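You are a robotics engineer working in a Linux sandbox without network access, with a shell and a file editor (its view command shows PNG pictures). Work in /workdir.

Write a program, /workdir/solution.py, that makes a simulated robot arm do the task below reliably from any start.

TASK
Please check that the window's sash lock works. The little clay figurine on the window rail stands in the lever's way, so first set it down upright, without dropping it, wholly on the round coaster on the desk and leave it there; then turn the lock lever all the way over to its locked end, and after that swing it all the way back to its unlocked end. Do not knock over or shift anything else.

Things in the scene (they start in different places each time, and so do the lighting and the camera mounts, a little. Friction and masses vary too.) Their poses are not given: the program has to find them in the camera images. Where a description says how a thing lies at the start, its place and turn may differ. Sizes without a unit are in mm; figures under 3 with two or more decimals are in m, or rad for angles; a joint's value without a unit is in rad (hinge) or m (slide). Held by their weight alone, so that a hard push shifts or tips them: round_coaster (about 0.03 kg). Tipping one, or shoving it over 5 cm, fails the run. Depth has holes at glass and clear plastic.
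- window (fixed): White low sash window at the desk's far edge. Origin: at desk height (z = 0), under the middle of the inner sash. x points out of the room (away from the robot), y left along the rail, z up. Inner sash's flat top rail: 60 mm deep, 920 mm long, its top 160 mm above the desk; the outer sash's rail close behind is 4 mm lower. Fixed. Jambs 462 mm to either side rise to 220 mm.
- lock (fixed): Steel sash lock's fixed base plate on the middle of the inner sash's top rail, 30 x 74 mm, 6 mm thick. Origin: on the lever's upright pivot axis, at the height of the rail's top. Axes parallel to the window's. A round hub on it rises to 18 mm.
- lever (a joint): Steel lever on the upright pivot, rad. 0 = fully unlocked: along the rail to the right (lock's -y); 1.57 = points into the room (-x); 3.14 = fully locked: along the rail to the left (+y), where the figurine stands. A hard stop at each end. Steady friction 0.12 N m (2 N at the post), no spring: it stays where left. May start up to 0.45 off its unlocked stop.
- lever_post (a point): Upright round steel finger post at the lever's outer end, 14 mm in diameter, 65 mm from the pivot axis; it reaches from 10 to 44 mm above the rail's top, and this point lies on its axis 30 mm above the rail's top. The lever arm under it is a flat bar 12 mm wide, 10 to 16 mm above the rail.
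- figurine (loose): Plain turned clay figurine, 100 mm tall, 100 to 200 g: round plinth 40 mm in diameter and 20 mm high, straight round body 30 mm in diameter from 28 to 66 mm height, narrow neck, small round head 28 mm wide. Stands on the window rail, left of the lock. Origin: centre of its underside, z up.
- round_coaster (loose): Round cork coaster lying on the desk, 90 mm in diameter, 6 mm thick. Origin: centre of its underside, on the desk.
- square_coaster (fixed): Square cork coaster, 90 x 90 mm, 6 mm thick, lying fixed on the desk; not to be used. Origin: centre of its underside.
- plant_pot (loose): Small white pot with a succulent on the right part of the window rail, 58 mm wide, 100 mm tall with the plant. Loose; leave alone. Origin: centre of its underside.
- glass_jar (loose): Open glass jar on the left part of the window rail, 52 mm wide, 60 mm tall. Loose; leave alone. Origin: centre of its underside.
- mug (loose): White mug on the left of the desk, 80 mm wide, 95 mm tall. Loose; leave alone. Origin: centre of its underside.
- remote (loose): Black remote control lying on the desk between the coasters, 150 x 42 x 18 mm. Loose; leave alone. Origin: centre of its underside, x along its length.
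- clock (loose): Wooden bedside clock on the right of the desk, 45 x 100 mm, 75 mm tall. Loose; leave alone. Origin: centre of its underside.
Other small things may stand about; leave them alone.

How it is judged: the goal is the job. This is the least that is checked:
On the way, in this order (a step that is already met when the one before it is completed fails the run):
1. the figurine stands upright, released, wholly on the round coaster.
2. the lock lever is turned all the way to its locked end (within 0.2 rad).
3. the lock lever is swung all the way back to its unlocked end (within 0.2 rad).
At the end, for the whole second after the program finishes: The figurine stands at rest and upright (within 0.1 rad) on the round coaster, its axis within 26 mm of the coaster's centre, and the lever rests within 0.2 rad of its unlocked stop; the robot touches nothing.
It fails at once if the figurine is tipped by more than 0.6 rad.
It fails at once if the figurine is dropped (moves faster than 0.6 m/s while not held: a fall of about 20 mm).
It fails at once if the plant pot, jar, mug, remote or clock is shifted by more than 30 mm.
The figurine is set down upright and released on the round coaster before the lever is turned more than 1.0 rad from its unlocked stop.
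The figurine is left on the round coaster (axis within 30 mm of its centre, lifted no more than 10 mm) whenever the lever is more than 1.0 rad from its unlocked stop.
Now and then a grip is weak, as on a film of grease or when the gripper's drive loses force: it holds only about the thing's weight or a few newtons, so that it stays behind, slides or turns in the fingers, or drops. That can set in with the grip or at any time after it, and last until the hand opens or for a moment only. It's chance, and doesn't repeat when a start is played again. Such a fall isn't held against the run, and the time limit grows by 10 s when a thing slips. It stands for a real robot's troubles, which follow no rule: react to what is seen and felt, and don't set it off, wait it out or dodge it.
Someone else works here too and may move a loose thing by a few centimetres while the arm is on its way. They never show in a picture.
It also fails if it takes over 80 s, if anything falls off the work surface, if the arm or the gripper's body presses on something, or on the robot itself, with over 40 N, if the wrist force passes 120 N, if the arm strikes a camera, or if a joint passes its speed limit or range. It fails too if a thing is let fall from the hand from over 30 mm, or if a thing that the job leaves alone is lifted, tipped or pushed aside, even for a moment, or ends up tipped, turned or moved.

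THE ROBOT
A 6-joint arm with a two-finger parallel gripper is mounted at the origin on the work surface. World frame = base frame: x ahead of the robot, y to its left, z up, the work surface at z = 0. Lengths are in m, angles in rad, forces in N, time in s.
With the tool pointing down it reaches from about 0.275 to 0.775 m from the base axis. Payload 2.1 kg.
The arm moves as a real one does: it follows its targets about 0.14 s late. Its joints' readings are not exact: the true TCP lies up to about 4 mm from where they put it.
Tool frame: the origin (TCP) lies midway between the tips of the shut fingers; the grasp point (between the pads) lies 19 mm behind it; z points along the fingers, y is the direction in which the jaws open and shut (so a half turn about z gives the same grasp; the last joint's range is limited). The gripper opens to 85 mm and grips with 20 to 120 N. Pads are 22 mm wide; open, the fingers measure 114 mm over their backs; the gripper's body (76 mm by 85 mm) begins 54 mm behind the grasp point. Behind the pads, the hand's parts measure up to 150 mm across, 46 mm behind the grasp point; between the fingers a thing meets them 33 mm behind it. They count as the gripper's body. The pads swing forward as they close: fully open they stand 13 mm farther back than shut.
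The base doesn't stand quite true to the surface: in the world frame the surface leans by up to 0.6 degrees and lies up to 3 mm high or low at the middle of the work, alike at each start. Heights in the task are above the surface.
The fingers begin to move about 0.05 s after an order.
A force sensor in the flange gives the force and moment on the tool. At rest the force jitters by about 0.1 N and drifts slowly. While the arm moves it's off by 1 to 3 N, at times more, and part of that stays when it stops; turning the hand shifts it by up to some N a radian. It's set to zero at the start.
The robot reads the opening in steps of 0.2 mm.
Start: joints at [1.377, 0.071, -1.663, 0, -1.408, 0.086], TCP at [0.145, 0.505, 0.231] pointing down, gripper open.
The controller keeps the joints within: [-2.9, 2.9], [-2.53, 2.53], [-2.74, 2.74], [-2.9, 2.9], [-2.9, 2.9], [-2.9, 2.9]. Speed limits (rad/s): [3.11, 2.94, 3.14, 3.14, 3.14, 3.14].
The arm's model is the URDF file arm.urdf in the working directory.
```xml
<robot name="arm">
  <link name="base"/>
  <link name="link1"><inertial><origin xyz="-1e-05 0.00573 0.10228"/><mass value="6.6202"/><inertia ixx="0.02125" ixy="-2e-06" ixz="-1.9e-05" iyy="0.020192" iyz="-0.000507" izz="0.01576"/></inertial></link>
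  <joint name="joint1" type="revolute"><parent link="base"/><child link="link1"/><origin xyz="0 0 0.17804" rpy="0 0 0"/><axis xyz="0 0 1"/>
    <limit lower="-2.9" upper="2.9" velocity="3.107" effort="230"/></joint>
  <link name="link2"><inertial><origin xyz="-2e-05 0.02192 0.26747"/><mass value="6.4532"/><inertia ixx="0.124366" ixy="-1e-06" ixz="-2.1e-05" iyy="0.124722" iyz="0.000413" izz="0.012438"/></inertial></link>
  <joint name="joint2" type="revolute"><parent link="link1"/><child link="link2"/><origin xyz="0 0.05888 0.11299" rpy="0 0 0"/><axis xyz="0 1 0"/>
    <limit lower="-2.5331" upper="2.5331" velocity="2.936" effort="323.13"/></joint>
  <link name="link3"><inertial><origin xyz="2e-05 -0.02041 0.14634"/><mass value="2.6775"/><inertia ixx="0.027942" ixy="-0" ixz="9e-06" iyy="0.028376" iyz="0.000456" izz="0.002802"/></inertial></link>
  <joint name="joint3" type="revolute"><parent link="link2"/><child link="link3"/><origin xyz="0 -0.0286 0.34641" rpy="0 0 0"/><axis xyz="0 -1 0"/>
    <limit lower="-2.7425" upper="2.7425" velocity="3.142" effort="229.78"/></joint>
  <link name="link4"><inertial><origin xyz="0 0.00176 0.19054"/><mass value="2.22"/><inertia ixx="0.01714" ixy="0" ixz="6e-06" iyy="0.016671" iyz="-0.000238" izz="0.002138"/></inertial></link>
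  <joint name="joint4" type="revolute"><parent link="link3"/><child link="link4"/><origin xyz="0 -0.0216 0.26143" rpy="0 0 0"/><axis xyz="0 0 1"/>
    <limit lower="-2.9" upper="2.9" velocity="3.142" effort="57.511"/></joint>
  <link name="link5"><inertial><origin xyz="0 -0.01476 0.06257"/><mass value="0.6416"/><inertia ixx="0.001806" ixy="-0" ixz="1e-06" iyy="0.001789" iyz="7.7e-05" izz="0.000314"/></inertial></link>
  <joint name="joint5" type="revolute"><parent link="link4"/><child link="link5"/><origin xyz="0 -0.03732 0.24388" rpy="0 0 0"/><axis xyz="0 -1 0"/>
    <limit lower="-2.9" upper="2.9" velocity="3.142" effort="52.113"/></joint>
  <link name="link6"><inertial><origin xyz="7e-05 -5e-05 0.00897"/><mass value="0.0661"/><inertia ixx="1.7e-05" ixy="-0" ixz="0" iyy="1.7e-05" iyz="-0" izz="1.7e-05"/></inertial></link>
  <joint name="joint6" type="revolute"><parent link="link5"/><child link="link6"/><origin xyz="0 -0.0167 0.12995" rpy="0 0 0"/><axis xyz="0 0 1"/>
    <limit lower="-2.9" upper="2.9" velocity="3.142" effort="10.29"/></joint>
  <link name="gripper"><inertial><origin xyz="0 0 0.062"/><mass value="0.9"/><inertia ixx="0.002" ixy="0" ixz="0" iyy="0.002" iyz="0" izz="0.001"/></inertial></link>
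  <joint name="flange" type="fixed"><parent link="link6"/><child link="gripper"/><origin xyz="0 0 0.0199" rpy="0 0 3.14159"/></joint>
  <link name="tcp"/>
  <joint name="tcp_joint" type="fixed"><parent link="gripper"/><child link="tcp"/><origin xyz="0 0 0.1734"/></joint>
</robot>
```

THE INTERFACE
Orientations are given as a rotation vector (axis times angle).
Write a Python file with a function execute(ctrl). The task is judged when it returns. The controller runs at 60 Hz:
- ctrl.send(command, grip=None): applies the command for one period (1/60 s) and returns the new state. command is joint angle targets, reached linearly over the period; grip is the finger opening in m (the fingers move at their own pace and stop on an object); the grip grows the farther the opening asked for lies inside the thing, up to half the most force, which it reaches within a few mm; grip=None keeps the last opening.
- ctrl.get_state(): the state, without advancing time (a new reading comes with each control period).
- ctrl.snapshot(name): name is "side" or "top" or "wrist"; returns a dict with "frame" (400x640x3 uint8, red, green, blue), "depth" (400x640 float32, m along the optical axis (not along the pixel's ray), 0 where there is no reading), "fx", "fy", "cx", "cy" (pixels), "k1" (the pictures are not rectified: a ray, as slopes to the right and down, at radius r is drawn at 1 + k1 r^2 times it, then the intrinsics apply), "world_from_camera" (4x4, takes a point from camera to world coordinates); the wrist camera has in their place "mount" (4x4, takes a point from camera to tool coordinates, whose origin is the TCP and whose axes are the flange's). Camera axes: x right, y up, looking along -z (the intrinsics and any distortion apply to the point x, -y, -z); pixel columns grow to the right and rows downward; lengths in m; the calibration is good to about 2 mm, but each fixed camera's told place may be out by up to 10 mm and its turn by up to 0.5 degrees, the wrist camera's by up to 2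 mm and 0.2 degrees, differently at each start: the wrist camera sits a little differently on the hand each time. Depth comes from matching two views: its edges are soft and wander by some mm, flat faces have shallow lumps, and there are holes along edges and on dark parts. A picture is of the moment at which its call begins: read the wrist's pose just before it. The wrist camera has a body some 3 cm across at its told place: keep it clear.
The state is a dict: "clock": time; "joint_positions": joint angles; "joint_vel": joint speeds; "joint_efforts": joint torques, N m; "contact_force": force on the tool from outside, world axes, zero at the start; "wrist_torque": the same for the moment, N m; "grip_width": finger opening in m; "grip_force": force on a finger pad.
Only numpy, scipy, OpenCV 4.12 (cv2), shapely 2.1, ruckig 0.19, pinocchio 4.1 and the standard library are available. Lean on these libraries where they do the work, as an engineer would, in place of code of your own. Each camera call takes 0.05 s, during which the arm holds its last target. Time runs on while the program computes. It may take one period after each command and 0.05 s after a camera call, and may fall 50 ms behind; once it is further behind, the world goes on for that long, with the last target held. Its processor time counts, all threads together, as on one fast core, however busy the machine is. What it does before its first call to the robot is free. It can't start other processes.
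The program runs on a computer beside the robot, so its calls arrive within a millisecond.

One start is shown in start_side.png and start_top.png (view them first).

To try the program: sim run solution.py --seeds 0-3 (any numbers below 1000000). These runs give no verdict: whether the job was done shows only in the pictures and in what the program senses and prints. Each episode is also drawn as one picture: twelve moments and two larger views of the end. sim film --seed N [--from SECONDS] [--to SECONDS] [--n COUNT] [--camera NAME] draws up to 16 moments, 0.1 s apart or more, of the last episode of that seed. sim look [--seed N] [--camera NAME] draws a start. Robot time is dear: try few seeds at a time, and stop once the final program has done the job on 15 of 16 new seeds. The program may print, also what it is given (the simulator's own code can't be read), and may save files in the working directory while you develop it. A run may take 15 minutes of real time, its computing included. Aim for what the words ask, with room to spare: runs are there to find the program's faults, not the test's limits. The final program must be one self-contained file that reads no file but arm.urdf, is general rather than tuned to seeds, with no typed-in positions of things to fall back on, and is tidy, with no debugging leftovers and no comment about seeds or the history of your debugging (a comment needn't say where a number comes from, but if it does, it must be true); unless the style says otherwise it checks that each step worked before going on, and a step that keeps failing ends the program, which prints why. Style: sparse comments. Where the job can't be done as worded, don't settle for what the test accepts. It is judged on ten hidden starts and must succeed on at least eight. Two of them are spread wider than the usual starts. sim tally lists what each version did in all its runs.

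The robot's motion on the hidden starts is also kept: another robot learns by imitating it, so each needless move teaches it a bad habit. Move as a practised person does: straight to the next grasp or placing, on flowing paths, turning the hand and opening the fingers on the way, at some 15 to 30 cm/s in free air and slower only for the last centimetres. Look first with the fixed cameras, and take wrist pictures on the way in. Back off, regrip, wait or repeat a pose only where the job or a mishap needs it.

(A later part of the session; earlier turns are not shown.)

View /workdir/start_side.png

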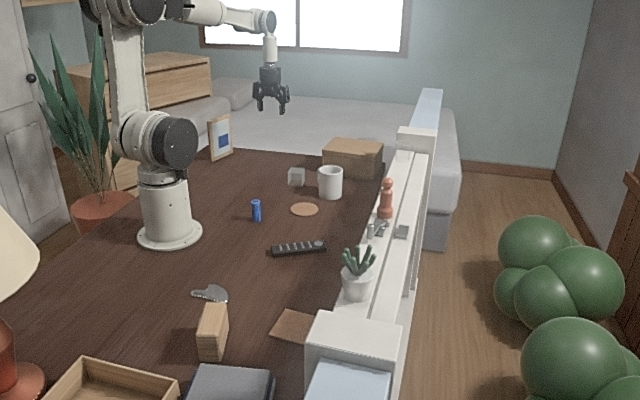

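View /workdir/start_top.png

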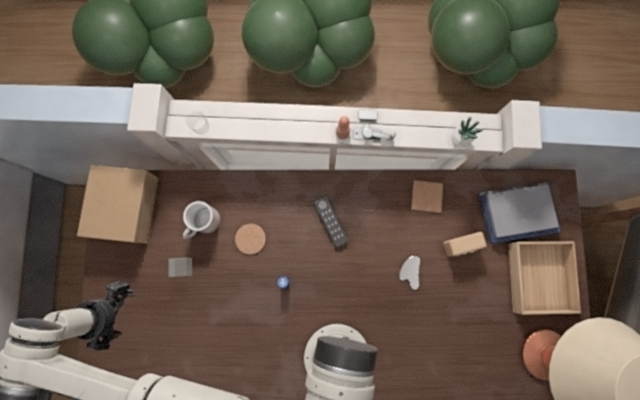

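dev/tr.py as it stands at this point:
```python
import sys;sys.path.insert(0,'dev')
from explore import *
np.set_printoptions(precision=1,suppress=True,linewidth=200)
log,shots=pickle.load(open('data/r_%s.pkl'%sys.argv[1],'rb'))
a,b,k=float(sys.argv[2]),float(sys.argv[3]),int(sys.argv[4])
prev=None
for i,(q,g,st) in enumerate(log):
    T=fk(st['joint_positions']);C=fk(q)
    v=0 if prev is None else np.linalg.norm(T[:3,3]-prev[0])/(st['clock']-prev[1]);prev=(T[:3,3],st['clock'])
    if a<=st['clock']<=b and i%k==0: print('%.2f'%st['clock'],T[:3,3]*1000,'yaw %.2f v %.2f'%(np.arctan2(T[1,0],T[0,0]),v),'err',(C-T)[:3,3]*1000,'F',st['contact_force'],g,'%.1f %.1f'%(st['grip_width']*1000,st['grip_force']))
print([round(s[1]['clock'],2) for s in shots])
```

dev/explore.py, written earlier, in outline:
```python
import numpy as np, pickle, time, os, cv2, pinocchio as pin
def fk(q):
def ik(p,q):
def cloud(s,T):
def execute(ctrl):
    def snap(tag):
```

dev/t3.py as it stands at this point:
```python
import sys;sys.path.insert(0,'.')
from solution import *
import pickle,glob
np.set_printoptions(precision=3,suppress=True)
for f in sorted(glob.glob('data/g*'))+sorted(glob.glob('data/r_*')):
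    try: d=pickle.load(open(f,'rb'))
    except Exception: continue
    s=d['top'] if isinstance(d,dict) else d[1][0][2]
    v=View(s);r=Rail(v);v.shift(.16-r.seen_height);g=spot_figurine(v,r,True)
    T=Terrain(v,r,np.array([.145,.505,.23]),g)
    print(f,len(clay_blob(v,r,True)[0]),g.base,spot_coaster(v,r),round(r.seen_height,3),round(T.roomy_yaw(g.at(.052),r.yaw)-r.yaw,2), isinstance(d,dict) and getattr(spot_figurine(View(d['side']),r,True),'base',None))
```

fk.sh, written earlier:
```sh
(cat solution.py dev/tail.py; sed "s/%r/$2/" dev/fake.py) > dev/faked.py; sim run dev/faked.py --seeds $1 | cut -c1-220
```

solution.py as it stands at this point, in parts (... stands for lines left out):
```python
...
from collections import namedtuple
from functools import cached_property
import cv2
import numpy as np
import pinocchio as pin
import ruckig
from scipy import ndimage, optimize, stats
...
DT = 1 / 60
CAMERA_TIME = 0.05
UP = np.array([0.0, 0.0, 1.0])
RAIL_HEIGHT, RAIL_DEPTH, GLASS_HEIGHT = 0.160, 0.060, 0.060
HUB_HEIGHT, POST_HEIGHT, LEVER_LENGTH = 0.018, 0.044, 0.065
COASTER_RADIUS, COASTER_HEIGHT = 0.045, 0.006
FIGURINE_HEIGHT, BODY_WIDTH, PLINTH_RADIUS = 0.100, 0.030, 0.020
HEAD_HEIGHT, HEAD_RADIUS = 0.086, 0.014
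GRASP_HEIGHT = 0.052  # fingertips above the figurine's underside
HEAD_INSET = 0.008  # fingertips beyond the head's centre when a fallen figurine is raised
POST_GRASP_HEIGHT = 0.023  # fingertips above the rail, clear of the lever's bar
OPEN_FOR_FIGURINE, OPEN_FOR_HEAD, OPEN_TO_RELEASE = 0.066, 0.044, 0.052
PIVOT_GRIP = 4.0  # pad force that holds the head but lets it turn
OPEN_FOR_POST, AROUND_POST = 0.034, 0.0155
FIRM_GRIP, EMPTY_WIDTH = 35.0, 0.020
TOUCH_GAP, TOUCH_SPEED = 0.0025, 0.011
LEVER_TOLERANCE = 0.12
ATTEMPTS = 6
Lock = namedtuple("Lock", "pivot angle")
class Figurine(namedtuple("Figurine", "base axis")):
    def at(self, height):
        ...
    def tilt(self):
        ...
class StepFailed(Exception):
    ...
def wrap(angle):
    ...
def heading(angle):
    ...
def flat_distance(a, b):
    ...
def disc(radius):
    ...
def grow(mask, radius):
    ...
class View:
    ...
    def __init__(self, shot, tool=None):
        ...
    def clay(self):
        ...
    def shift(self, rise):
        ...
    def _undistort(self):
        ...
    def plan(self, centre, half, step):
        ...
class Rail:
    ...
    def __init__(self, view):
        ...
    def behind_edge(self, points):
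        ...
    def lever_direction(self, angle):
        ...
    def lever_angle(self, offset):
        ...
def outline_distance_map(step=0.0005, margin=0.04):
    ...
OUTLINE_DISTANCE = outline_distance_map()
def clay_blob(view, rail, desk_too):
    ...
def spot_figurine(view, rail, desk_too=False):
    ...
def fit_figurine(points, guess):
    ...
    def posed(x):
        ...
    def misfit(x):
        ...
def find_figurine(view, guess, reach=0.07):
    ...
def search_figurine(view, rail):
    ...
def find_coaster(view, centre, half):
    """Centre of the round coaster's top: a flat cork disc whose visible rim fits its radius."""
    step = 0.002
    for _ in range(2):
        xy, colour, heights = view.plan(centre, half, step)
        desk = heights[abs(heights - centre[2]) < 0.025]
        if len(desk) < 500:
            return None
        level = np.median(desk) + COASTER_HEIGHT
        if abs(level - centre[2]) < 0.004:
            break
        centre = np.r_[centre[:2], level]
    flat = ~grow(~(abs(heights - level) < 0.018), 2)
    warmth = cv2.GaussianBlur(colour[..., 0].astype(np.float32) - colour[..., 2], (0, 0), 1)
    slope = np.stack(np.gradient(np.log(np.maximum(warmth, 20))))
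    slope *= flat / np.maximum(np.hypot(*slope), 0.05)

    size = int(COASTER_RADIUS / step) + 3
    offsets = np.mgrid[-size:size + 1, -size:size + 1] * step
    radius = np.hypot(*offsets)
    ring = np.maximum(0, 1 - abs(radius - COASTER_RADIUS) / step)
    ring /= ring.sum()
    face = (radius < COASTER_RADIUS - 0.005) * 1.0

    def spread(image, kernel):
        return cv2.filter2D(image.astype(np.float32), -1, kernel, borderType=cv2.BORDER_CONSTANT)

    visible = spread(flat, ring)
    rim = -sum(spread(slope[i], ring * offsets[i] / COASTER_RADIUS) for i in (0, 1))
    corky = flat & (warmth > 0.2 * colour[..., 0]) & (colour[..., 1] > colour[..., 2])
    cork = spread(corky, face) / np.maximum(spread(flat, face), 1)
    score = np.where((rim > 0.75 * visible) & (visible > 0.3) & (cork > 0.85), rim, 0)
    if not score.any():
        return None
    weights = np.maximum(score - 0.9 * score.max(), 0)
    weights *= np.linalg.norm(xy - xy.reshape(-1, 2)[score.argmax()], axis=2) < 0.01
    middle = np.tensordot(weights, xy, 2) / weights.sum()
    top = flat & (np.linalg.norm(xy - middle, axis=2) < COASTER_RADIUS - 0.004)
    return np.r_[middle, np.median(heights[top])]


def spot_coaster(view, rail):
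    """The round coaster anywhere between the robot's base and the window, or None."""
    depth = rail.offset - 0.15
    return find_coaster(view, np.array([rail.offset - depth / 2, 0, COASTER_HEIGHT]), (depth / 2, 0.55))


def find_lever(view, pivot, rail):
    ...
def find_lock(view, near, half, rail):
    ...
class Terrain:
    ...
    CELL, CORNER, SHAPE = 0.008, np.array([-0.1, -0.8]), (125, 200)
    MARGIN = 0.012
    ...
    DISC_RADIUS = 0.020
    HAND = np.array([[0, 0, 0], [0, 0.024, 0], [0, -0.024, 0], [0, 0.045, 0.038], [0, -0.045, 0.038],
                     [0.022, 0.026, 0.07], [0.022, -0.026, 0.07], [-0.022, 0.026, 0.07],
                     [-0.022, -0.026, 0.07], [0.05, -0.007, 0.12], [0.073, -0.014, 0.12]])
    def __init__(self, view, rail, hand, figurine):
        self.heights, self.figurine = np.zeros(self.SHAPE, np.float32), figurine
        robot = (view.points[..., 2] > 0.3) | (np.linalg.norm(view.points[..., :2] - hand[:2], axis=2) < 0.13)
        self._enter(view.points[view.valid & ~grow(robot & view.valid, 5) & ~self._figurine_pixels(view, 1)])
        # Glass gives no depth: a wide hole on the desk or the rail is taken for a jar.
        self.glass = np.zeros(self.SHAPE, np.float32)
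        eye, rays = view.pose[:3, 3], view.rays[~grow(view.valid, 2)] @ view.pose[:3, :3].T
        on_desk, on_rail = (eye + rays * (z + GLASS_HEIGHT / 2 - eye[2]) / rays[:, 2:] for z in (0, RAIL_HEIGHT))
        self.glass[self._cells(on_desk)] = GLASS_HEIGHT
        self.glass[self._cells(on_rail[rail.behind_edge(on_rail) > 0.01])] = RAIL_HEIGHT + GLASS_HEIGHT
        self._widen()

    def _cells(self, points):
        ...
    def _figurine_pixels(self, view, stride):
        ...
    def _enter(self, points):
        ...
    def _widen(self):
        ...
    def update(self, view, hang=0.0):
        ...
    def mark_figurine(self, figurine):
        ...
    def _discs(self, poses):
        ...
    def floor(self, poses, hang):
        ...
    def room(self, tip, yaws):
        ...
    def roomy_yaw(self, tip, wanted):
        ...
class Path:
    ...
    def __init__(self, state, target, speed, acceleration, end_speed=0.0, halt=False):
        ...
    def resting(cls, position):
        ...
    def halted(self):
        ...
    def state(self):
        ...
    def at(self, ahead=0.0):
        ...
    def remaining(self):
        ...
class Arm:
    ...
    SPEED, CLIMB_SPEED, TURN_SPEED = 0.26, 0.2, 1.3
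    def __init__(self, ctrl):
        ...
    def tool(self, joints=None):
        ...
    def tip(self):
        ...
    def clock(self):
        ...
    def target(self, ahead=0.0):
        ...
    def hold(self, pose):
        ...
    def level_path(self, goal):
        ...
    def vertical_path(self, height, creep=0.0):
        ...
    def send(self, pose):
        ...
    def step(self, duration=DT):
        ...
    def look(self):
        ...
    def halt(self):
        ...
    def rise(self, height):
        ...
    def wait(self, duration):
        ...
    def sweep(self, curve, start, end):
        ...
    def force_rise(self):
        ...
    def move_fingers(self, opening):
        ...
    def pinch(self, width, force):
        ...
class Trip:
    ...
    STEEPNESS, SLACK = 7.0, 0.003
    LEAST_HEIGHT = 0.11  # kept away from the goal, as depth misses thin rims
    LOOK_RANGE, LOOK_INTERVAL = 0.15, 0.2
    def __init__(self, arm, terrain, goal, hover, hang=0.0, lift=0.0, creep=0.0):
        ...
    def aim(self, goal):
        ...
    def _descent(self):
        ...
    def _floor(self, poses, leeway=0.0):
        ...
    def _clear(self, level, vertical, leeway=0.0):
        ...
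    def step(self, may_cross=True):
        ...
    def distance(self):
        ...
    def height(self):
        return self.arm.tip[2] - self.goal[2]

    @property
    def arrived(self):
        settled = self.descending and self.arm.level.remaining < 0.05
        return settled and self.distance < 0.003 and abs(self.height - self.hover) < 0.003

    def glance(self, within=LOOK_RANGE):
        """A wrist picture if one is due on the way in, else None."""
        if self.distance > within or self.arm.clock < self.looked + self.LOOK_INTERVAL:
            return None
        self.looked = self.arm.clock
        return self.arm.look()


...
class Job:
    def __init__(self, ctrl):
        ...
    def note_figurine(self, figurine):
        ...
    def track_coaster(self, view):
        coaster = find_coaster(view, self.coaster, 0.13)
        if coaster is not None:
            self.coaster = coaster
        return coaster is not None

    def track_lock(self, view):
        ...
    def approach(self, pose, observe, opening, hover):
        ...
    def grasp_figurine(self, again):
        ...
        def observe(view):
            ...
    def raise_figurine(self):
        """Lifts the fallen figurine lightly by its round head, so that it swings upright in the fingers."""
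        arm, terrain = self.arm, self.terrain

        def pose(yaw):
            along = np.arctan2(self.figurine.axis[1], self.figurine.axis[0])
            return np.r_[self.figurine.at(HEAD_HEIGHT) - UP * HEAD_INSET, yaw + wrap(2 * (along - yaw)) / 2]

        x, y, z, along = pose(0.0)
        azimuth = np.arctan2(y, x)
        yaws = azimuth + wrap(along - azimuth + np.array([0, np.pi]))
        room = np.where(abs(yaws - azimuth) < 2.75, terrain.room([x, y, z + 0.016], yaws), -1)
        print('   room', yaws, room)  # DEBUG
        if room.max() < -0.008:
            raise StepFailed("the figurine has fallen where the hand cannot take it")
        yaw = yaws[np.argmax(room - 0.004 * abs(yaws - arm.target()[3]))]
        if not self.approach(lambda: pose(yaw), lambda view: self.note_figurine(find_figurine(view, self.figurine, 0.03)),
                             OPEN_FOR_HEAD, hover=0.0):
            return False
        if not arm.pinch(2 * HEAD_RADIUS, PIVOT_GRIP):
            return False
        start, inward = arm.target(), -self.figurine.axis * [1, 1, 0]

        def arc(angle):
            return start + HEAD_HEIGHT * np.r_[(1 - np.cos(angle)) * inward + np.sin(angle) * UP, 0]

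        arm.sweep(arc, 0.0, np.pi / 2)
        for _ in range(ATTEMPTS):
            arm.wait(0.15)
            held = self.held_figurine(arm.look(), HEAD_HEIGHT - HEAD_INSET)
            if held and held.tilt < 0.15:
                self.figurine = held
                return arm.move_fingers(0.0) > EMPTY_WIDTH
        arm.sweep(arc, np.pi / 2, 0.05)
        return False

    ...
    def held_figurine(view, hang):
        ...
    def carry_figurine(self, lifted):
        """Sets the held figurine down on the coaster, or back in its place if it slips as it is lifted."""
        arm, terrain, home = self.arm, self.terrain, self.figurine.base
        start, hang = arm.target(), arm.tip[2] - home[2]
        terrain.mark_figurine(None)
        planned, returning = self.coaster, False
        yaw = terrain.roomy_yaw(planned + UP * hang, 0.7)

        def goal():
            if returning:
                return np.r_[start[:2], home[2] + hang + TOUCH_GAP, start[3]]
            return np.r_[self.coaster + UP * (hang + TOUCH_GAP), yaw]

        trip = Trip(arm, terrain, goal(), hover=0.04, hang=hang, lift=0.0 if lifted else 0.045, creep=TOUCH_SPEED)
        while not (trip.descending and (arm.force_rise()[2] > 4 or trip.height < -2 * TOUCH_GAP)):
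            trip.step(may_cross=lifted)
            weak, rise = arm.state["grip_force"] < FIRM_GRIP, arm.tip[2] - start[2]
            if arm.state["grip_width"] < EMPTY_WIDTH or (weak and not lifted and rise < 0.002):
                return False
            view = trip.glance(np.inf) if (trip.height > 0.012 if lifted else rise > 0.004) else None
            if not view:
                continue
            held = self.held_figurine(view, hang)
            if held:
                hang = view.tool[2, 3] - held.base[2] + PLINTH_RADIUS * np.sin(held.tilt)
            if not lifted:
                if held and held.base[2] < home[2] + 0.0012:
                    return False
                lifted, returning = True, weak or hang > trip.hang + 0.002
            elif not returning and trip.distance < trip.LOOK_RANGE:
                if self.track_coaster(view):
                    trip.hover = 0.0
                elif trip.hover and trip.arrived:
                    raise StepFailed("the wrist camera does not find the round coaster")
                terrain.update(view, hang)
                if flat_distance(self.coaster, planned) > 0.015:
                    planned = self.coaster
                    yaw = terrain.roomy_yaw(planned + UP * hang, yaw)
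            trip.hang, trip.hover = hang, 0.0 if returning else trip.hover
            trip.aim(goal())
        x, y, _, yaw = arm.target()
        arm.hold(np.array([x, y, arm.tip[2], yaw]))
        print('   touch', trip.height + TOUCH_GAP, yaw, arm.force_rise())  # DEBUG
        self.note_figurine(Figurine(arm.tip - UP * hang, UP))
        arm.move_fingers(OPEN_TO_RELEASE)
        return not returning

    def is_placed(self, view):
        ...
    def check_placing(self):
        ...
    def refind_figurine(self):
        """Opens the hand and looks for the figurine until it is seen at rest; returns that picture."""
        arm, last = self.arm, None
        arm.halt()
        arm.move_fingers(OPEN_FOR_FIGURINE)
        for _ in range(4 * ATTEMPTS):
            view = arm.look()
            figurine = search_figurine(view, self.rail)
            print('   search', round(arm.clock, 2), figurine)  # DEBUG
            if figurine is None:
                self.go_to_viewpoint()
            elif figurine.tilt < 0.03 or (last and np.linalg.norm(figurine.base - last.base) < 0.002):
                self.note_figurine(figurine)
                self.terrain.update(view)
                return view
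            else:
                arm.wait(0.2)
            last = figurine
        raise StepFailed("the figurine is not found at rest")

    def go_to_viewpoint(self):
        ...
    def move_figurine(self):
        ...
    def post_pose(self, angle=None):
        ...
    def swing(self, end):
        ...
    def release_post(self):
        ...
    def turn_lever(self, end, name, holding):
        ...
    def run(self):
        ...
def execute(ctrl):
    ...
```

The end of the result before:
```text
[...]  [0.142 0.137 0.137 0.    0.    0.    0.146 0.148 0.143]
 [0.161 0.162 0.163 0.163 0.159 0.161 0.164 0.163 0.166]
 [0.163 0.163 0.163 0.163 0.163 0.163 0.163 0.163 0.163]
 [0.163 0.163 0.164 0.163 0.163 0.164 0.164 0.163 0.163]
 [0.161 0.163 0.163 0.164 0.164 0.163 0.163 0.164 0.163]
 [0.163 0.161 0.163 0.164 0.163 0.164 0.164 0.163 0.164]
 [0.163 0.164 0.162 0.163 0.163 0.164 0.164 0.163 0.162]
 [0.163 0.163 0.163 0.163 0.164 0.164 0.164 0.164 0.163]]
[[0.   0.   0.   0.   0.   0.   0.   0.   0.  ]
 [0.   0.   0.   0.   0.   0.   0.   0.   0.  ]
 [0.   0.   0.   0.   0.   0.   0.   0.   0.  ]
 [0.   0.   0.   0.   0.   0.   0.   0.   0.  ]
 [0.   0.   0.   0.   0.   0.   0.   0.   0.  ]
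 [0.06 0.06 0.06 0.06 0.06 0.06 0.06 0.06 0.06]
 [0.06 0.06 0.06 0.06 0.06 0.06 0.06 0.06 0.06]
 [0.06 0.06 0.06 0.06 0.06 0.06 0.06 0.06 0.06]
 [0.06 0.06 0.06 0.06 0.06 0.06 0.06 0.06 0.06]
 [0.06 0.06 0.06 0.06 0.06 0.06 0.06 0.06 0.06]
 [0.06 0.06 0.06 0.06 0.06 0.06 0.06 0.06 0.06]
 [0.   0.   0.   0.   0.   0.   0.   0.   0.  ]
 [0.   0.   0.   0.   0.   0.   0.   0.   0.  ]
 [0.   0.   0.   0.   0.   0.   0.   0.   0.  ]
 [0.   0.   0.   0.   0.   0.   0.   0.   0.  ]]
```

```bash
cd /workdir; python3 - <<'E'
s=open('solution.py').read()
def rep(a,b):
    global s
    assert a in s,a
    s=s.replace(a,b)
rep("self.glass[self._cells(on_desk)]","self.glass[self._cells(on_desk[rail.behind_edge(on_desk) < -0.05])]")
rep("""                terrain.update(view, hang)
""","""                if held:
                    terrain.update(view, hang)
""")
open('solution.py','w').write(s)
E
cat > dev/fake2.py <<'E'
# post escapes mid-swing; top camera 30 mm off; figurine slides in short slips
def _fake(s,q,grip=None):
    st=s.c.get_state();d=s.__dict__;g=grip
    if grip==0 and st['grip_width']<.029 and 't0' not in d: s.t0=st['clock']
    if grip==AROUND_POST and 't1' not in d: s.t1=st['clock']
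    if 't1' in d and grip==AROUND_POST and 1.0<st['clock']-s.t1<3.2 and 'done' not in d: g=0.08
    if 't1' in d and grip!=AROUND_POST: s.done=1
    if 't0' in d and grip==0 and (1.0<st['clock']-s.t0<1.14): g=0.0305
    st=s.c.send(q,g);s.log.append((np.array(q),grip,st));return st
_Rec.send=_fake
_snap=_Rec.snapshot
def _s(s,n):
    w=_snap(s,n)
    if n=='top': w=dict(w);T=w['world_from_camera'].copy();T[1,3]-=.03;w['world_from_camera']=T
    return w
_Rec.snapshot=_s
E
cat solution.py dev/tail.py dev/fake2.py > dev/faked2.py; sim run dev/faked2.py --seeds 25-26 | cut -c1-200;  sh dev/fk.sh 27-28 "(1.55,1.8,0.04)"
```

```text
seed 25: stopped at 9.57 s: the force at the wrist passed 120 N (9.57 s)
  peaks (forces smoothed over 0.04 s; joint_speed as a share of its limit): {'wrist_N': 120.55, 'joint_speed': 0.35}
  printed:
    The figurine slipped or was missed; looking for it.
       search 4.65 Figurine(base=array([ 0.5909, -0.0764,  0.1638]), axis=array([-0.0006,  0.0004,  1.    ]))
       placed [0.1858 0.3067 0.1453] [-0.0006  0.0004  1.    ]
       touch 0.12940973533279712 0.7 [-11.0159  13.2076  23.2054]
    data/r_8da9.pkl gaps [] min held width 0.027022
seed 26: ran (23.65 s)
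  peaks (forces smoothed over 0.04 s; joint_speed as a share of its limit): {'wrist_N': 12.56, 'joint_speed': 0.62}
  printed:
       hand (array([-0.0011,  0.001 , -0.0506]), array([-0.0067, -0.0289]))
    The figurine slipped or was missed; looking for it.
       search 5.48 Figurine(base=array([0.5066, 0.1151, 0.005 ]), axis=array([-0.035 , -0.0406,  0.9986]))
       search 5.75 Figurine(base=array([0.507 , 0.1147, 0.005 ]), axis=array([ 0.0068, -0.0046,  1.    ]))
       placed [ 0.0824 -0.0943 -0.006 ] [ 0.0068 -0.0046  1.    ]
       touch 7.744842421601511e-05 0.7 [ 0.2423 -0.571   4.147 ]
       placed [0.0002 0.0005 0.0002] [-0.0043 -0.0007  1.    ]
       swing 3.0305749447478565 True 2.5668483245483644
       swing 3.162685103312512 True 3.172392988153334
       swing -0.0188747246558032 True 0.0018168615421583212
       end Lock(pivot=array([ 0.609 , -0.0208,  0.164 ]), angle=-0.0023128434175738732)
    The figurine stands on the coaster; the lock was locked and unlocked again.
    data/r_2fb4.pkl gaps [] min held width 0.019694
seed 25 drawn, picture: /workdir/pics/film_52_25.png
seed 26 drawn, picture: /workdir/pics/film_52_26.png
2 run
seed 27: ran (44.58 s)
  peaks (forces smoothed over 0.04 s; joint_speed as a share of its limit): {'wrist_N': 12.73, 'joint_speed': 0.4}; upsets: ['round_coaster was moved 32 mm at 5.0 s']
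  printed:
       hand None
       hand None
    The figurine slipped or was missed; looking for it.
       search 6.1 Figurine(base=array([ 0.5651, -0.1932,  0.0047]), axis=array([-0.5938, -0.5706,  0.5673]))
       search 6.37 None
       search 8.1 None
       search 9.7 None
       search 11.3 None
       search 12.9 None
       search 14.5 None
       search 16.1 None
       search 17.7 None
       search 19.3 None
       search 20.9 None
       search 22.5 None
       search 24.1 None
       search 25.7 None
       search 27.3 None
       search 28.9 None
       search 30.5 None
       search 32.1 None
       search 33.7 None
       search 35.3 None
       search 36.9 None
       search 38.5 None
       search 40.1 None
       search 41.7 None
    Stopped: the figurine is not found at rest.
    data/r_1543.pkl gaps [(6.37, 0.167), (8.1, 0.167), (9.7, 0.167), (11.3, 0.167), (12.9, 0.167), (14.5, 0.167), (16.1, 0.167), (17.7, 0.167), (19.3, 0.167), (20.9, 0.167), (22.5, 0.167), (24.1, 0.167), (25.7, 0.167), (
seed 28: stopped at 11.20 s: the arm or the gripper's body pressed on something with over 40 N (gripper body on window_c0) (11.2 s)
  peaks (forces smoothed over 0.04 s; joint_speed as a share of its limit): {'wrist_N': 31.84, 'joint_speed': 0.36}
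  printed:
       hand (array([ 0.0292,  0.0339, -0.038 ]), array([-0.7568, -0.133 ]))
    The figurine slipped or was missed; looking for it.
       search 6.15 None
       search 7.8 Figurine(base=array([ 0.4895, -0.0439,  0.0235]), axis=array([ 0.4955,  0.8657, -0.0717]))
       search 8.07 Figurine(base=array([ 0.4895, -0.0437,  0.0233]), axis=array([ 0.4943,  0.8665, -0.0694]))
       placed [0.0713 0.1035 0.0154] [ 0.4943  0.8665 -0.0694]
       room [ 1.0523 -2.0892] [-0.004 -0.004]
    The figurine slipped or was missed; looking for it.
       search 10.38 Figurine(base=array([ 0.4882, -0.0428,  0.023 ]), axis=array([ 0.5104,  0.8571, -0.0701]))
       search 10.65 Figurine(base=array([ 0.489 , -0.043 ,  0.0233]), axis=array([ 0.4989,  0.8633, -0.0756]))
       placed [0.0707 0.1041 0.0155] [ 0.4989  0.8633 -0.0756]
       room [ 1.0468 -2.0948] [-0.004 -0.004]
    data/r_ee98.pkl gaps [(6.15, 0.117)] min held width 0.019236
seed 27 drawn, picture: /workdir/pics/film_54_27.png
seed 28 drawn, picture: /workdir/pics/film_54_28.png
2 run
```

```bash
cd /workdir; python3 dev/tr.py 8da9 1.8 9.6 6
```

View /workdir/pics/film_52_25.png

```text
1.87 [364.4 193.4 282.4] yaw 0.63 v 0.26 err [ 19.8 -27.1  -1.4] F [-1.7 -0.6  1.6] None 85.4 0.0
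1.97 [379.4 172.3 282.5] yaw 0.58 v 0.26 err [ 19.8 -27.2  -1.5] F [-0.4  1.2  1.2] None 85.4 0.0
2.07 [394.4 151.  282.4] yaw 0.54 v 0.26 err [ 19.9 -27.2  -1.4] F [-0.1  0.1  0.7] None 85.4 0.0
2.17 [409.3 129.9 282.5] yaw 0.49 v 0.26 err [ 19.9 -27.2  -1.5] F [ 0.2  1.8 -0.8] None 85.4 0.0
2.27 [424.3 108.7 282.5] yaw 0.45 v 0.26 err [ 20.  -27.3  -1.5] F [-0.9  1.2  1. ] None 85.4 0.0
2.37 [439.2  87.5 282.6] yaw 0.40 v 0.26 err [ 20.1 -27.3  -1.6] F [-0.1  1.2  0.2] None 85.4 0.0
2.47 [454.2  66.3 282.6] yaw 0.36 v 0.26 err [ 20.1 -27.3  -1.6] F [-0.3  0.7  0.5] None 85.4 0.0
2.57 [469.2  45.1 282.7] yaw 0.31 v 0.26 err [ 20.2 -27.3  -1.7] F [-0.3  0.5  0.3] None 85.4 0.0
2.67 [484.1  23.8 282.7] yaw 0.27 v 0.26 err [ 20.2 -27.3  -1.7] F [-0.5  0.6  0.8] None 85.4 0.0
2.82 [507.   -8.4 282.8] yaw 0.20 v 0.26 err [ 19.9 -26.9  -1.8] F [ 1.2 -0.7  0.1] 0.066 85.4 0.0
2.92 [521.8 -28.9 282.9] yaw 0.16 v 0.26 err [ 21.9 -25.8  -0.4] F [-0.   1.2  0.9] 0.066 77.6 0.0
3.07 [547.2 -57.1 285. ] yaw 0.10 v 0.23 err [ 24.1 -15.   -2. ] F [-0.1  0.2 -0.6] 0.066 66.0 0.0
3.22 [573.2 -72.8 282.3] yaw 0.05 v 0.19 err [ 15.7  -3.2 -12.2] F [-0.3 -0.2 -0.1] 0.066 66.0 0.0
3.32 [584.5 -76.2 273.1] yaw 0.02 v 0.15 err [  7.7  -0.4 -19. ] F [-0.1  0.1  0.5] 0.066 66.0 0.0
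3.47 [591.  -76.9 250.7] yaw -0.01 v 0.16 err [  1.   -0.2 -21.1] F [0.5 1.  0.4] 0.066 66.0 0.0
3.57 [591.4 -77.  235.7] yaw -0.01 v 0.14 err [  0.6  -0.6 -16.2] F [-0.   1.1  0.9] 0.066 66.0 0.0
3.72 [591.4 -77.3 220.4] yaw -0.01 v 0.06 err [ 0.6 -0.  -4.5] F [-0.3  1.   0.2] 0.066 66.0 0.0
3.82 [591.8 -77.3 217.5] yaw -0.01 v 0.01 err [ 0.2  0.1 -1.4] F [-0.4  1.   0.1] 0.0 64.6 0.0
3.92 [592.2 -77.3 217.1] yaw -0.01 v 0.00 err [-0.1  0.2 -1.1] F [-0.3  1.1  0.4] 0.0 50.4 0.0
4.02 [592.2 -77.3 216.7] yaw -0.01 v 0.00 err [-0.1  0.2 -0.8] F [-0.3  1.1  0. ] 0.0 35.3 0.0
4.12 [592.3 -77.5 216.8] yaw -0.01 v 0.00 err [-0.2  0.3 -0.9] F [-1.   0.9 12.4] 0.0 27.5 58.4
4.22 [592.3 -77.5 216.8] yaw -0.01 v 0.00 err [-0.2  0.3 -0.1] F [-1.2  1.  12.2] 0.0 27.5 58.4
4.32 [592.1 -77.5 216.8] yaw -0.01 v 0.01 err [-0.1  0.3  5.6] F [-0.1  0.8 -0.8] 0.0 27.3 59.6
4.42 [591.2 -77.4 219.8] yaw -0.01 v 0.06 err [ 0.9  0.2 14. ] F [-0.   1.2 -0.6] 0.066 32.5 0.0
4.52 [591.6 -77.5 229.9] yaw -0.01 v 0.12 err [ 0.4  0.3 17. ] F [ 0.   1.3 -0.2] 0.066 47.2 0.0
4.62 [592.2 -77.5 243.3] yaw -0.01 v 0.13 err [-0.2  0.3 13.7] F [-0.3  0.9  0.3] 0.066 62.1 0.0
4.82 [592.4 -77.4 259.3] yaw -0.01 v 0.02 err [-1.2  0.8 -0.8] F [-0.2  1.   0.4] 0.066 66.0 0.0
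4.92 [591.8 -77.  258.8] yaw -0.01 v 0.03 err [-0.9  0.5 -9.1] F [0.  0.9 0.5] 0.066 66.0 0.0
5.07 [591.1 -76.5 246.8] yaw -0.01 v 0.11 err [ -0.3   0.1 -16.7] F [-0.8  0.9  1.5] 0.066 66.0 0.0
5.22 [590.5 -76.5 228.1] yaw -0.01 v 0.13 err [  0.2   0.  -10.7] F [-0.2  1.7 -0.1] 0.066 66.0 0.0
5.32 [590.1 -76.4 219.5] yaw -0.01 v 0.06 err [ 0.4  0.3 -3.5] F [0.1 0.8 0. ] 0.066 66.0 0.0
5.42 [590.3 -76.2 216.7] yaw -0.01 v 0.01 err [ 0.2  0.1 -0.6] F [-0.1  1.1 -0.1] 0.0 62.5 0.0
5.52 [590.6 -76.1 216.3] yaw -0.01 v 0.00 err [-0.1 -0.  -0.3] F [-0.2  1.2  0.4] 0.0 47.9 0.0
5.62 [590.6 -76.1 216.1] yaw -0.01 v 0.00 err [-0.1 -0.  -0.1] F [-0.2  1.4  0.2] 0.0 32.7 0.3
5.72 [590.7 -76.1 216.4] yaw -0.01 v 0.00 err [-0.2 -0.  -0.4] F [-0.6  1.   5.7] 0.0 27.5 58.7
5.82 [590.7 -76.1 216.4] yaw -0.01 v 0.00 err [-0.2 -0.   0.9] F [-0.7  0.9  6. ] 0.0 27.5 58.7
5.92 [590.4 -76.1 216.7] yaw -0.01 v 0.01 err [ 0.1 -0.1  7.4] F [-0.2  0.8 -1.6] 0.0 27.5 59.1
6.02 [589.7 -76.  221.1] yaw -0.01 v 0.08 err [ 0.9 -0.1 15.1] F [-0.5  1.6 -2.6] 0.0 27.5 59.2
6.17 [590.7 -76.1 239. ] yaw -0.01 v 0.13 err [-0.4 -0.5 15.4] F [-0.1  1.  -1.6] 0.0 27.5 59.2
6.32 [590.  -77.4 255.4] yaw -0.00 v 0.08 err [-5.4 -8.5  5.5] F [-0.1  1.4 -1.1] 0.0 27.5 59.2
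6.42 [586.5 -83.5 259.9] yaw 0.01 v 0.11 err [-10.8 -17.3   1.2] F [ 0.8  2.  -1.3] 0.0 27.5 59.2
6.57 [ 572.9 -105.3  261.2] yaw 0.06 v 0.20 err [-16.2 -27.2  -0.2] F [-0.   1.5 -1.9] 0.0 27.5 59.2
6.72 [ 554.2 -137.2  261.8] yaw 0.13 v 0.26 err [-16.6 -28.6  -0.8] F [-0.6 -0.4 -1. ] 0.0 27.5 59.2
6.82 [ 541.9 -158.8  262.2] yaw 0.18 v 0.25 err [-17.  -29.2  -1.2] F [-0.3  1.1 -1.6] 0.0 27.5 59.2
6.97 [ 522.7 -192.5  262.2] yaw 0.25 v 0.24 err [-16.7 -28.8  -1.4] F [-0.   1.3 -1.2] 0.0 27.5 59.2
7.07 [ 510.3 -214.4  261.9] yaw 0.29 v 0.26 err [-20.1 -34.5  -6.5] F [-0.2  0.4 -1.9] 0.0 27.5 59.2
7.22 [ 491.7 -247.7  255.9] yaw 0.36 v 0.26 err [-17.3 -28.6 -16.5] F [ 1.4  0.7 -0.3] 0.0 27.5 59.2
7.37 [ 472.8 -281.1  236.8] yaw 0.43 v 0.29 err [-17.  -28.  -26.2] F [-1.3  1.2 -1.2] 0.0 27.5 59.2
7.47 [ 460.7 -302.5  219. ] yaw 0.48 v 0.31 err [-20.4 -33.4 -31.4] F [-0.9  1.2 -0.7] 0.0 27.5 59.2
7.62 [ 441.6 -334.7  191. ] yaw 0.55 v 0.29 err [-16.8 -26.3 -24.1] F [-0.4  1.  -2.2] 0.0 27.5 59.2
7.77 [ 422.9 -363.6  164.6] yaw 0.62 v 0.26 err [-13.9 -15.5 -25.2] F [-1.5 -0.1 -1.8] 0.0 27.5 59.2
7.87 [ 412.8 -375.8  146.9] yaw 0.66 v 0.22 err [ -7.4  -7.  -22.7] F [-1.  -1.  -1.2] 0.0 27.5 59.2
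8.02 [ 405.6 -383.2  128.3] yaw 0.69 v 0.03 err [ -0.5   0.2 -14.3] F [-12.6  21.  102.4] 0.0 27.5 69.9
8.17 [ 406.8 -384.3  128.3] yaw 0.70 v 0.01 err [-1.7  1.2 -8.8] F [-19.6  27.2 105.2] 0.0 27.5 70.9
8.27 [ 407.2 -384.5  128.7] yaw 0.70 v 0.01 err [-1.9  1.3  3.2] F [-7.2 12.7 45.6] 0.0 27.5 64.3
8.42 [ 405.7 -383.3  136.1] yaw 0.70 v 0.13 err [ 7.3 -7.2 24.1] F [-1.1  1.5 -3.4] 0.0 27.5 59.4
8.57 [ 417.7 -394.4  166.6] yaw 0.70 v 0.27 err [ 17.8 -17.   19.7] F [ 0.1  1.3 -1.1] 0.0 27.5 59.5
8.67 [ 431.9 -407.4  184.1] yaw 0.70 v 0.27 err [ 22.8 -20.8  11.9] F [-0.9  1.8 -0.7] 0.0 27.5 59.5
8.82 [ 459.5 -431.9  198. ] yaw 0.70 v 0.23 err [ 24.  -21.4   1.3] F [-1.1  0.9 -1.1] 0.0 27.5 59.5
8.97 [ 488.4 -457.1  200.9] yaw 0.70 v 0.26 err [ 23.3 -21.1  -3.6] F [ 0.7 -0.2 -1.2] 0.0 27.5 59.5
9.07 [ 506.1 -472.8  199.1] yaw 0.70 v 0.24 err [ 19.9 -19.2  -6.6] F [ 0.4  0.6 -1.4] 0.0 27.5 59.5
9.22 [ 527.  -492.7  189.9] yaw 0.70 v 0.16 err [  7.7  -8.  -12.2] F [ 0.6  0.1 -0.8] 0.0 27.5 59.5
9.37 [ 530.7 -496.8  181.6] yaw 0.70 v 0.01 err [ 4.4 -4.3  1.7] F [-49.7  56.3  95.6] 0.052 26.8 148.4
9.47 [ 527.6 -493.   182.1] yaw 0.70 v 0.08 err [ 7.5 -8.   1.2] F [-62.2  67.7  31.3] 0.052 36.6 52.4
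9.57 [ 522.8 -487.5  181.5] yaw 0.70 v 0.05 err [ 12.2 -13.5   1.9] F [-81.1  89.5  29. ] 0.052 50.2 63.6
[0.0, 2.73, 2.93, 3.15, 3.37, 3.58, 4.65, 4.73, 4.95, 5.15, 6.03, 6.23, 6.45, 6.65, 6.85, 7.07, 7.27, 7.47, 7.67, 7.88, 8.08, 8.28, 8.48, 8.68, 8.88, 9.08, 9.28]
```

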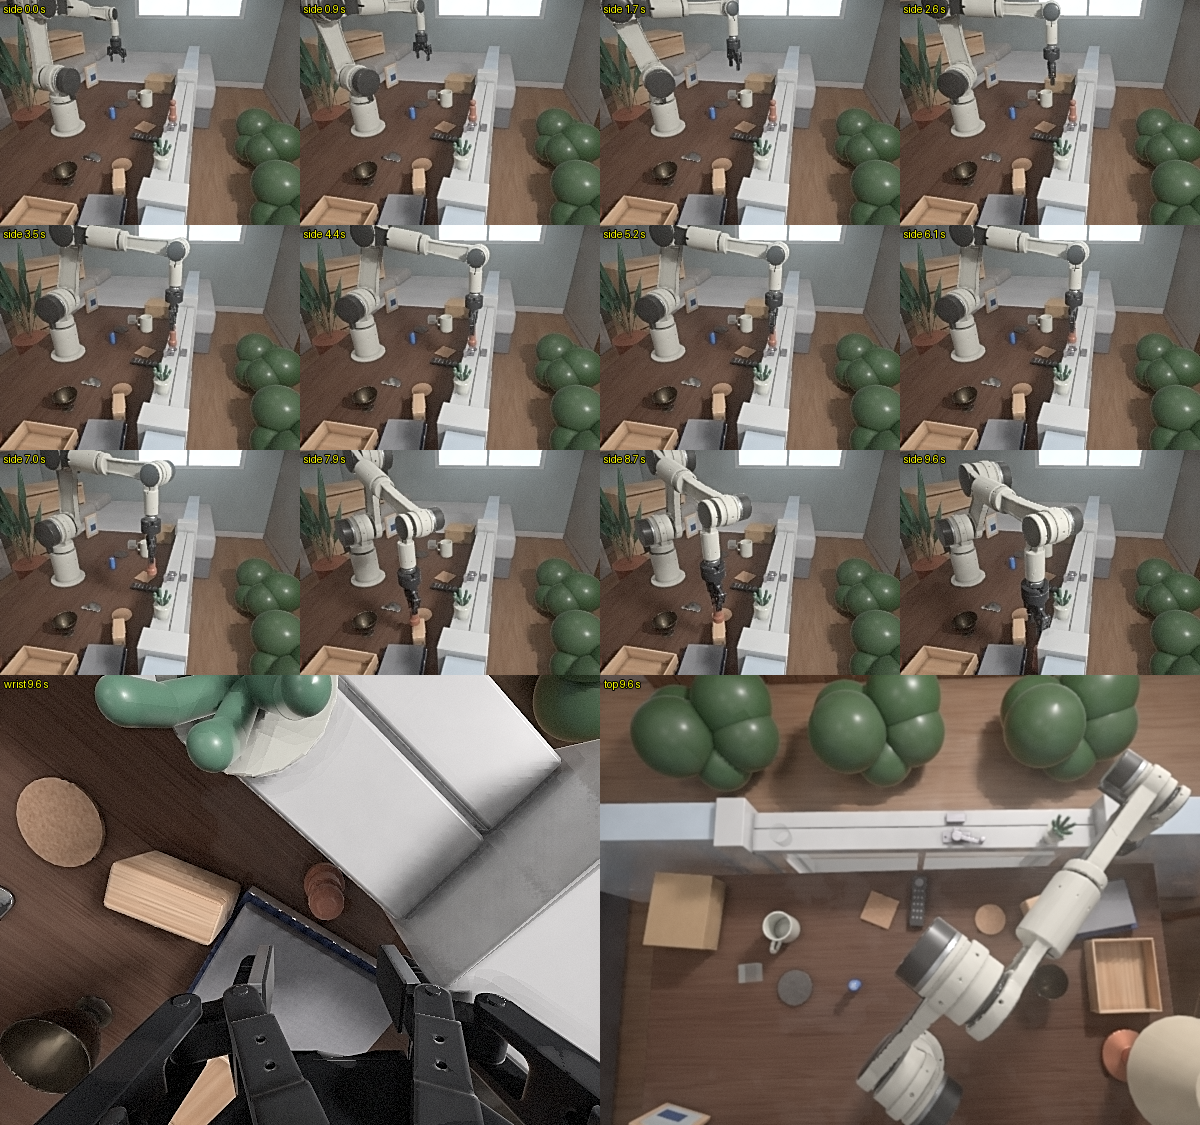

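```bash
cd /workdir; python3 - <<'E'
s=open('solution.py').read()
s=s.replace("""    return np.r_[middle, np.median(heights[top])]""","""    dist=np.linalg.norm(xy - middle, axis=2);out=flat&(dist>.05)&(dist<.06);k=score.argmax()
    return np.r_[middle, np.median(heights[top]),visible.flat[k],rim.flat[k]/visible.flat[k],top.sum()/1320,1000*(np.median(heights[top])-np.median(heights[out])),1000*heights[top].std(),np.median(warmth[top])/np.median(warmth[out]),np.median(warmth[top]),np.median(colour[top][:,0])]""")
open('dev/sfeat.py','w').write(s)
E
cat > dev/t5.py <<'E'
import sys;sys.path.insert(0,'dev')
from sfeat import *
from explore import fk
import pickle,glob,warnings
from multiprocessing import Pool
warnings.simplefilter('ignore')
np.set_printoptions(precision=3,suppress=True,linewidth=200)
def job(f):
    try: log,shots=pickle.load(open(f,'rb'))
    except Exception: return [],[],[]
    v=View(shots[0][2]);r=Rail(v);v.shift(.16-r.seen_height);c=spot_coaster(v,r);tr=[];fa=[]
    for n,st,w in shots[1:]:
        if not w or n!='wrist': continue
        vv=View(w,fk(st['joint_positions']))
        d=find_coaster(vv,c[:3],.13)
        if d is not None: (tr if flat_distance(d,c)<.06 else fa).append(d)
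        if round(st['clock']*60)%2: continue
        for x in(.3,.45):
          for y in np.arange(-.5,.51,.2):
            d=find_coaster(vv,np.array([x,y,.01]),.13)
            if d is not None and flat_distance(d,c)>.06: fa.append(d)
    return tr,fa,[c]
if __name__=='__main__':
    R=Pool(4).map(job,sorted(glob.glob('data/r_*')))
    tr,fa,top=(np.array([d for r in R for d in r[i]]) for i in range(3))
    print('z vis rim face step std ratio warm red',len(tr),len(fa))
    print(np.percentile(tr[:,2:],[0,2,10,50,90,100],axis=0));print(np.percentile(top[:,2:],[0,50,100],axis=0));print(fa[:60])
E
OMP_NUM_THREADS=1 python3 dev/t5.py
```

```text
z vis rim face step std ratio warm red 400 198
[[  0.003   0.301   0.804   0.027   1.187   0.289   1.362  30.89   78.   ]
 [  0.004   0.314   0.95    0.116   5.532   0.313   1.409  32.594  85.96 ]
 [  0.006   0.423   0.977   0.256   5.688   0.352   1.547  36.596  97.   ]
 [  0.01    0.708   0.994   0.568   5.905   0.514   1.862  45.675 126.5  ]
 [  0.013   1.      0.999   0.999   6.099   1.688   2.373  65.633 193.2  ]
 [  0.014   1.      1.      1.005   6.385   3.596   2.82   77.309 250.   ]]
[[  0.003   1.      0.985   0.997   3.372   1.363   1.502  45.559 120.   ]
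 [  0.008   1.      0.999   1.001   5.074   1.834   1.824  54.163 151.5  ]
 [  0.012   1.      1.      1.005   7.001   2.876   2.384  70.294 197.   ]]
[[  0.345   0.598   0.021   0.322   0.895   0.095  11.363   4.281   1.913  54.01  161.   ]
 [  0.474  -0.188   0.009   0.639   0.855   0.789   6.146   0.868   2.426  67.635 203.   ]
 [  0.482   0.583   0.023   0.385   0.763   0.118  12.531   4.58    1.779  55.142 164.   ]
 [  0.348   0.595   0.021   0.374   0.846   0.162  11.687   4.933   1.843  47.551 139.   ]
 [  0.475  -0.189   0.009   0.655   0.851   0.791   6.248   1.017   2.323  60.003 176.   ]
 [  0.36    0.593   0.022   0.317   0.839   0.17   12.303   5.06    1.744  48.129 139.   ]
 [  0.349   0.595   0.021   0.364   0.821   0.178  11.516   5.063   1.838  45.926 132.   ]
 [  0.48   -0.189   0.009   0.543   0.78    0.698   5.809   0.959   2.383  57.237 169.   ]
 [  0.36    0.593   0.022   0.352   0.759   0.183  12.384   5.075   1.738  46.296 132.   ]
 [  0.477  -0.176   0.009   0.435   0.766   0.349   5.487   0.621   2.661  64.    192.   ]
 [  0.483   0.582   0.023   0.384   0.752   0.198  12.934   5.105   1.712  47.396 133.   ]
 [  0.484   0.582   0.024   0.485   0.807   0.202  13.292   4.691   1.861  54.103 157.   ]
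 [  0.485   0.582   0.023   0.363   0.891   0.192  12.36    4.771   1.981  55.463 161.   ]
 [  0.485   0.581   0.024   0.338   0.813   0.159  13.583   5.326   2.621  54.536 156.   ]
 [  0.48   -0.185   0.01    0.32    0.907   0.678   5.705   0.628   2.591  65.649 190.   ]
 [  0.48   -0.183   0.01    0.633   0.832   0.958   5.391   0.642   2.951  65.216 189.   ]
 [  0.471  -0.189   0.01    0.428   0.837   0.748   6.261   0.526   2.449  69.334 204.   ]
 [  0.421  -0.306   0.006   0.455   0.891   0.346   5.589   0.854   2.659  59.205 177.   ]
 [  0.393   0.592   0.021   0.311   0.817   0.151  11.056   4.865   1.517  39.801 117.   ]
 [  0.421  -0.313   0.006   0.568   0.789   0.623   6.165   0.914   2.485  56.22  162.   ]
 [  0.393   0.593   0.021   0.311   0.813   0.15   11.371   4.809   1.532  40.501 118.5  ]
 [  0.384   0.597   0.024   0.313   0.753   0.14   14.705   3.916   1.431  30.838  84.   ]
 [  0.439   0.587   0.021   0.331   0.758   0.164  11.647   4.606   1.582  35.903 102.   ]
 [  0.395   0.592   0.022   0.314   0.818   0.173  12.721   4.657   1.47   31.959  86.   ]
 [  0.396   0.592   0.022   0.307   0.808   0.169  12.711   4.603   1.461  32.025  87.   ]
 [  0.395   0.593   0.022   0.33    0.801   0.151  12.331   4.342   1.539  40.211 117.   ]
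 [  0.42   -0.312   0.006   0.733   0.774   0.916   5.523   0.7     2.425  57.902 169.   ]
 [  0.395   0.593   0.022   0.345   0.772   0.161  12.113   4.55    1.51   40.279 116.   ]
 [  0.42   -0.307   0.006   0.301   0.895   0.123   5.509   0.917   2.808  55.368 164.   ]
 [  0.246  -0.348   0.017   0.315   0.865   0.108  16.269   4.394   2.344  48.367 143.   ]
 [  0.245  -0.348   0.017   0.44    0.869   0.24   15.076   4.249   1.824  49.214 148.   ]
 [  0.372  -0.212   0.007   0.316   0.865   0.187   5.34    0.725   1.808  44.28  129.   ]
 [  0.372  -0.212   0.007   0.316   0.865   0.187   5.388   0.725   1.791  44.28  129.   ]
 [  0.463  -0.363   0.016   0.314   0.756   0.085  15.944   3.807   1.352  31.079  80.5  ]
 [  0.352   0.603   0.022   0.336   0.758   0.169  14.529   4.333   1.385  27.797  64.   ]
 [  0.399  -0.358   0.015   0.332   0.847   0.166  15.832   3.734   2.016  40.22  115.   ]
 [  0.349   0.604   0.022   0.336   0.81    0.161  15.184   4.096   1.414  27.649  63.   ]
 [  0.401  -0.363   0.015   0.449   0.829   0.139  16.541   3.305   2.032  38.164 105.   ]
 [  0.351   0.603   0.02    0.337   0.834   0.186  13.51    4.445   1.418  29.387  69.   ]
 [  0.401  -0.362   0.016   0.468   0.789   0.132  16.896   3.895   2.026  39.729 113.   ]
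 [  0.407   0.201   0.01    0.378   0.87    0.133   5.843   0.766   1.893  39.617 116.5  ]
 [  0.356   0.602   0.02    0.3     0.797   0.187  12.847   4.462   1.366  28.913  68.   ]
 [  0.4     0.203   0.01    0.37    0.831   0.823   5.843   0.596   1.683  53.181 162.   ]
 [  0.399  -0.358   0.015   0.337   0.874   0.102  15.975   3.515   1.967  42.485 124.   ]
 [  0.406   0.199   0.01    0.517   0.759   0.882   5.886   0.524   2.064  52.334 158.   ]
 [  0.405   0.203   0.01    0.642   0.794   0.918   5.671   0.558   1.801  52.573 159.   ]
 [  0.354   0.596   0.023   0.319   0.804   0.144  13.672   4.499   1.407  45.241 140.   ]
 [  0.461   0.211   0.013   0.508   0.793   0.75    6.17    0.497   1.977  41.315 111.5  ]
 [  0.414   0.59    0.023   0.311   0.792   0.136  12.875   4.236   1.355  42.771 128.   ]
 [  0.353   0.596   0.022   0.343   0.823   0.156  12.816   4.598   1.419  42.59  131.   ]
 [  0.46    0.211   0.013   0.427   0.863   0.403   6.016   0.632   1.964  38.18  102.   ]
 [  0.411   0.591   0.023   0.328   0.766   0.145  13.322   4.92    1.34   39.815 118.   ]
 [  0.353   0.595   0.023   0.368   0.765   0.205  13.511   4.485   1.446  37.583 111.   ]
 [  0.352   0.596   0.022   0.343   0.808   0.174  12.911   4.804   1.432  38.056 113.   ]
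 [  0.398  -0.219   0.007   0.477   0.779   0.867   5.962   0.691   1.572  60.176 179.   ]
 [  0.401  -0.219   0.007   0.754   0.771   0.949   5.666   0.742   1.612  60.159 179.   ]
 [  0.403  -0.217   0.007   0.366   0.816   0.66    5.608   0.615   1.583  60.734 182.   ]
 [  0.483   0.588   0.021   0.324   0.9     0.033  12.268   3.182   1.663  43.152 117.   ]
 [  0.395  -0.218   0.007   0.366   0.782   0.855   5.177   0.566   1.508  50.522 145.   ]
 [  0.402  -0.219   0.007   0.354   0.762   0.609   5.233   0.542   1.578  50.9   146.   ]]
```

```bash
cd /workdir; python3 - <<'E'
s=open('solution.py').read()
def rep(a,b):
    global s
    assert a in s,a
    s=s.replace(a,b)
a=s.index("    cork = spread(corky");b=s.index("def spot_coaster")
s=s[:a]+'''    face_seen = spread(flat, face / face.sum())
    cork = spread(corky, face / face.sum()) > 0.85 * face_seen
    score = np.where((rim > 0.93 * visible) & (visible > 0.4) & (face_seen > 0.2) & cork, rim, 0)
    if not score.any():
        return None
    weights = np.maximum(rim - 0.9 * score.max(), 0)
    weights *= np.linalg.norm(xy - xy.reshape(-1, 2)[score.argmax()], axis=2) < 0.006
    middle = np.tensordot(weights, xy, 2) / weights.sum()
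    beyond = np.where(flat, np.linalg.norm(xy - middle, axis=2) - COASTER_RADIUS, np.inf)
    top, around = heights[beyond < -0.004], heights[abs(beyond - 0.01) < 0.005]
    if not len(around) or abs(np.median(top) - np.median(around) - COASTER_HEIGHT) > 0.0045:
        return None
    return np.r_[middle, np.median(top)]


'''+s[b:]
rep("""        if coaster is not None:
            self.coaster = coaster
        return coaster is not None
""","""        if coaster is None or flat_distance(coaster, self.coaster) > 0.09:
            return False
        self.coaster = coaster
        return True
""")
rep("""            weak, rise = arm""","""            if lifted and trip.height > 0.04 and arm.force_rise()[2] > 10:
                arm.rise(0.02)
                raise StepFailed("the figurine struck something on its way")
            weak, rise = arm""")
rep("while not (trip.descending and (arm.force_rise()[2] > 4 or trip.height < -2 * TOUCH_GAP)):","while not trip.landed:")
rep('''    def glance(''','''    @property
    def landed(self):
        """Whether the load is felt to touch, or has gone as far as a weak grip would let it unfelt."""
        if not self.descending or self.distance > 0.01 or self.height > 0.04:
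            return False
        return self.arm.force_rise()[2] > 4 or self.height < -2 * TOUCH_GAP

    def glance(''')
rep("if lifted and trip.height > 0.04 and arm.force_rise()[2] > 10:","if lifted and not trip.landed and arm.force_rise()[2] > 10:")
rep("if room.max() < -0.008:","if room.max() < 0.004:")
rep("""        arm, last = self.arm, None
""","""        arm, last, misses = self.arm, None, 0
""")
rep("""            if figurine is None:
                self.go_to""","""            if figurine is None:
                misses += 1
                if misses > 4:
                    break
                self.go_to""")
open('solution.py','w').write(s)
open('dev/sfeat.py','w').write(s.replace("np.r_[middle, np.median(top)]","np.r_[middle, np.median(top),visible.flat[score.argmax()],rim.flat[score.argmax()]/visible.flat[score.argmax()]]"))
E
OMP_NUM_THREADS=1 python3 dev/t5.py; python3 dev/t3.py | grep -c None;python3 dev/t3.py | grep None
```

```text
z vis rim face step std ratio warm red 363 0
[[0.003 0.405 0.936]
 [0.004 0.427 0.959]
 [0.007 0.49  0.979]
 [0.01  0.728 0.994]
 [0.013 1.    0.999]
 [0.014 1.    1.   ]]
[[0.003 1.    0.985]
 [0.008 1.    0.999]
 [0.012 1.    1.   ]]
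[]
0
```

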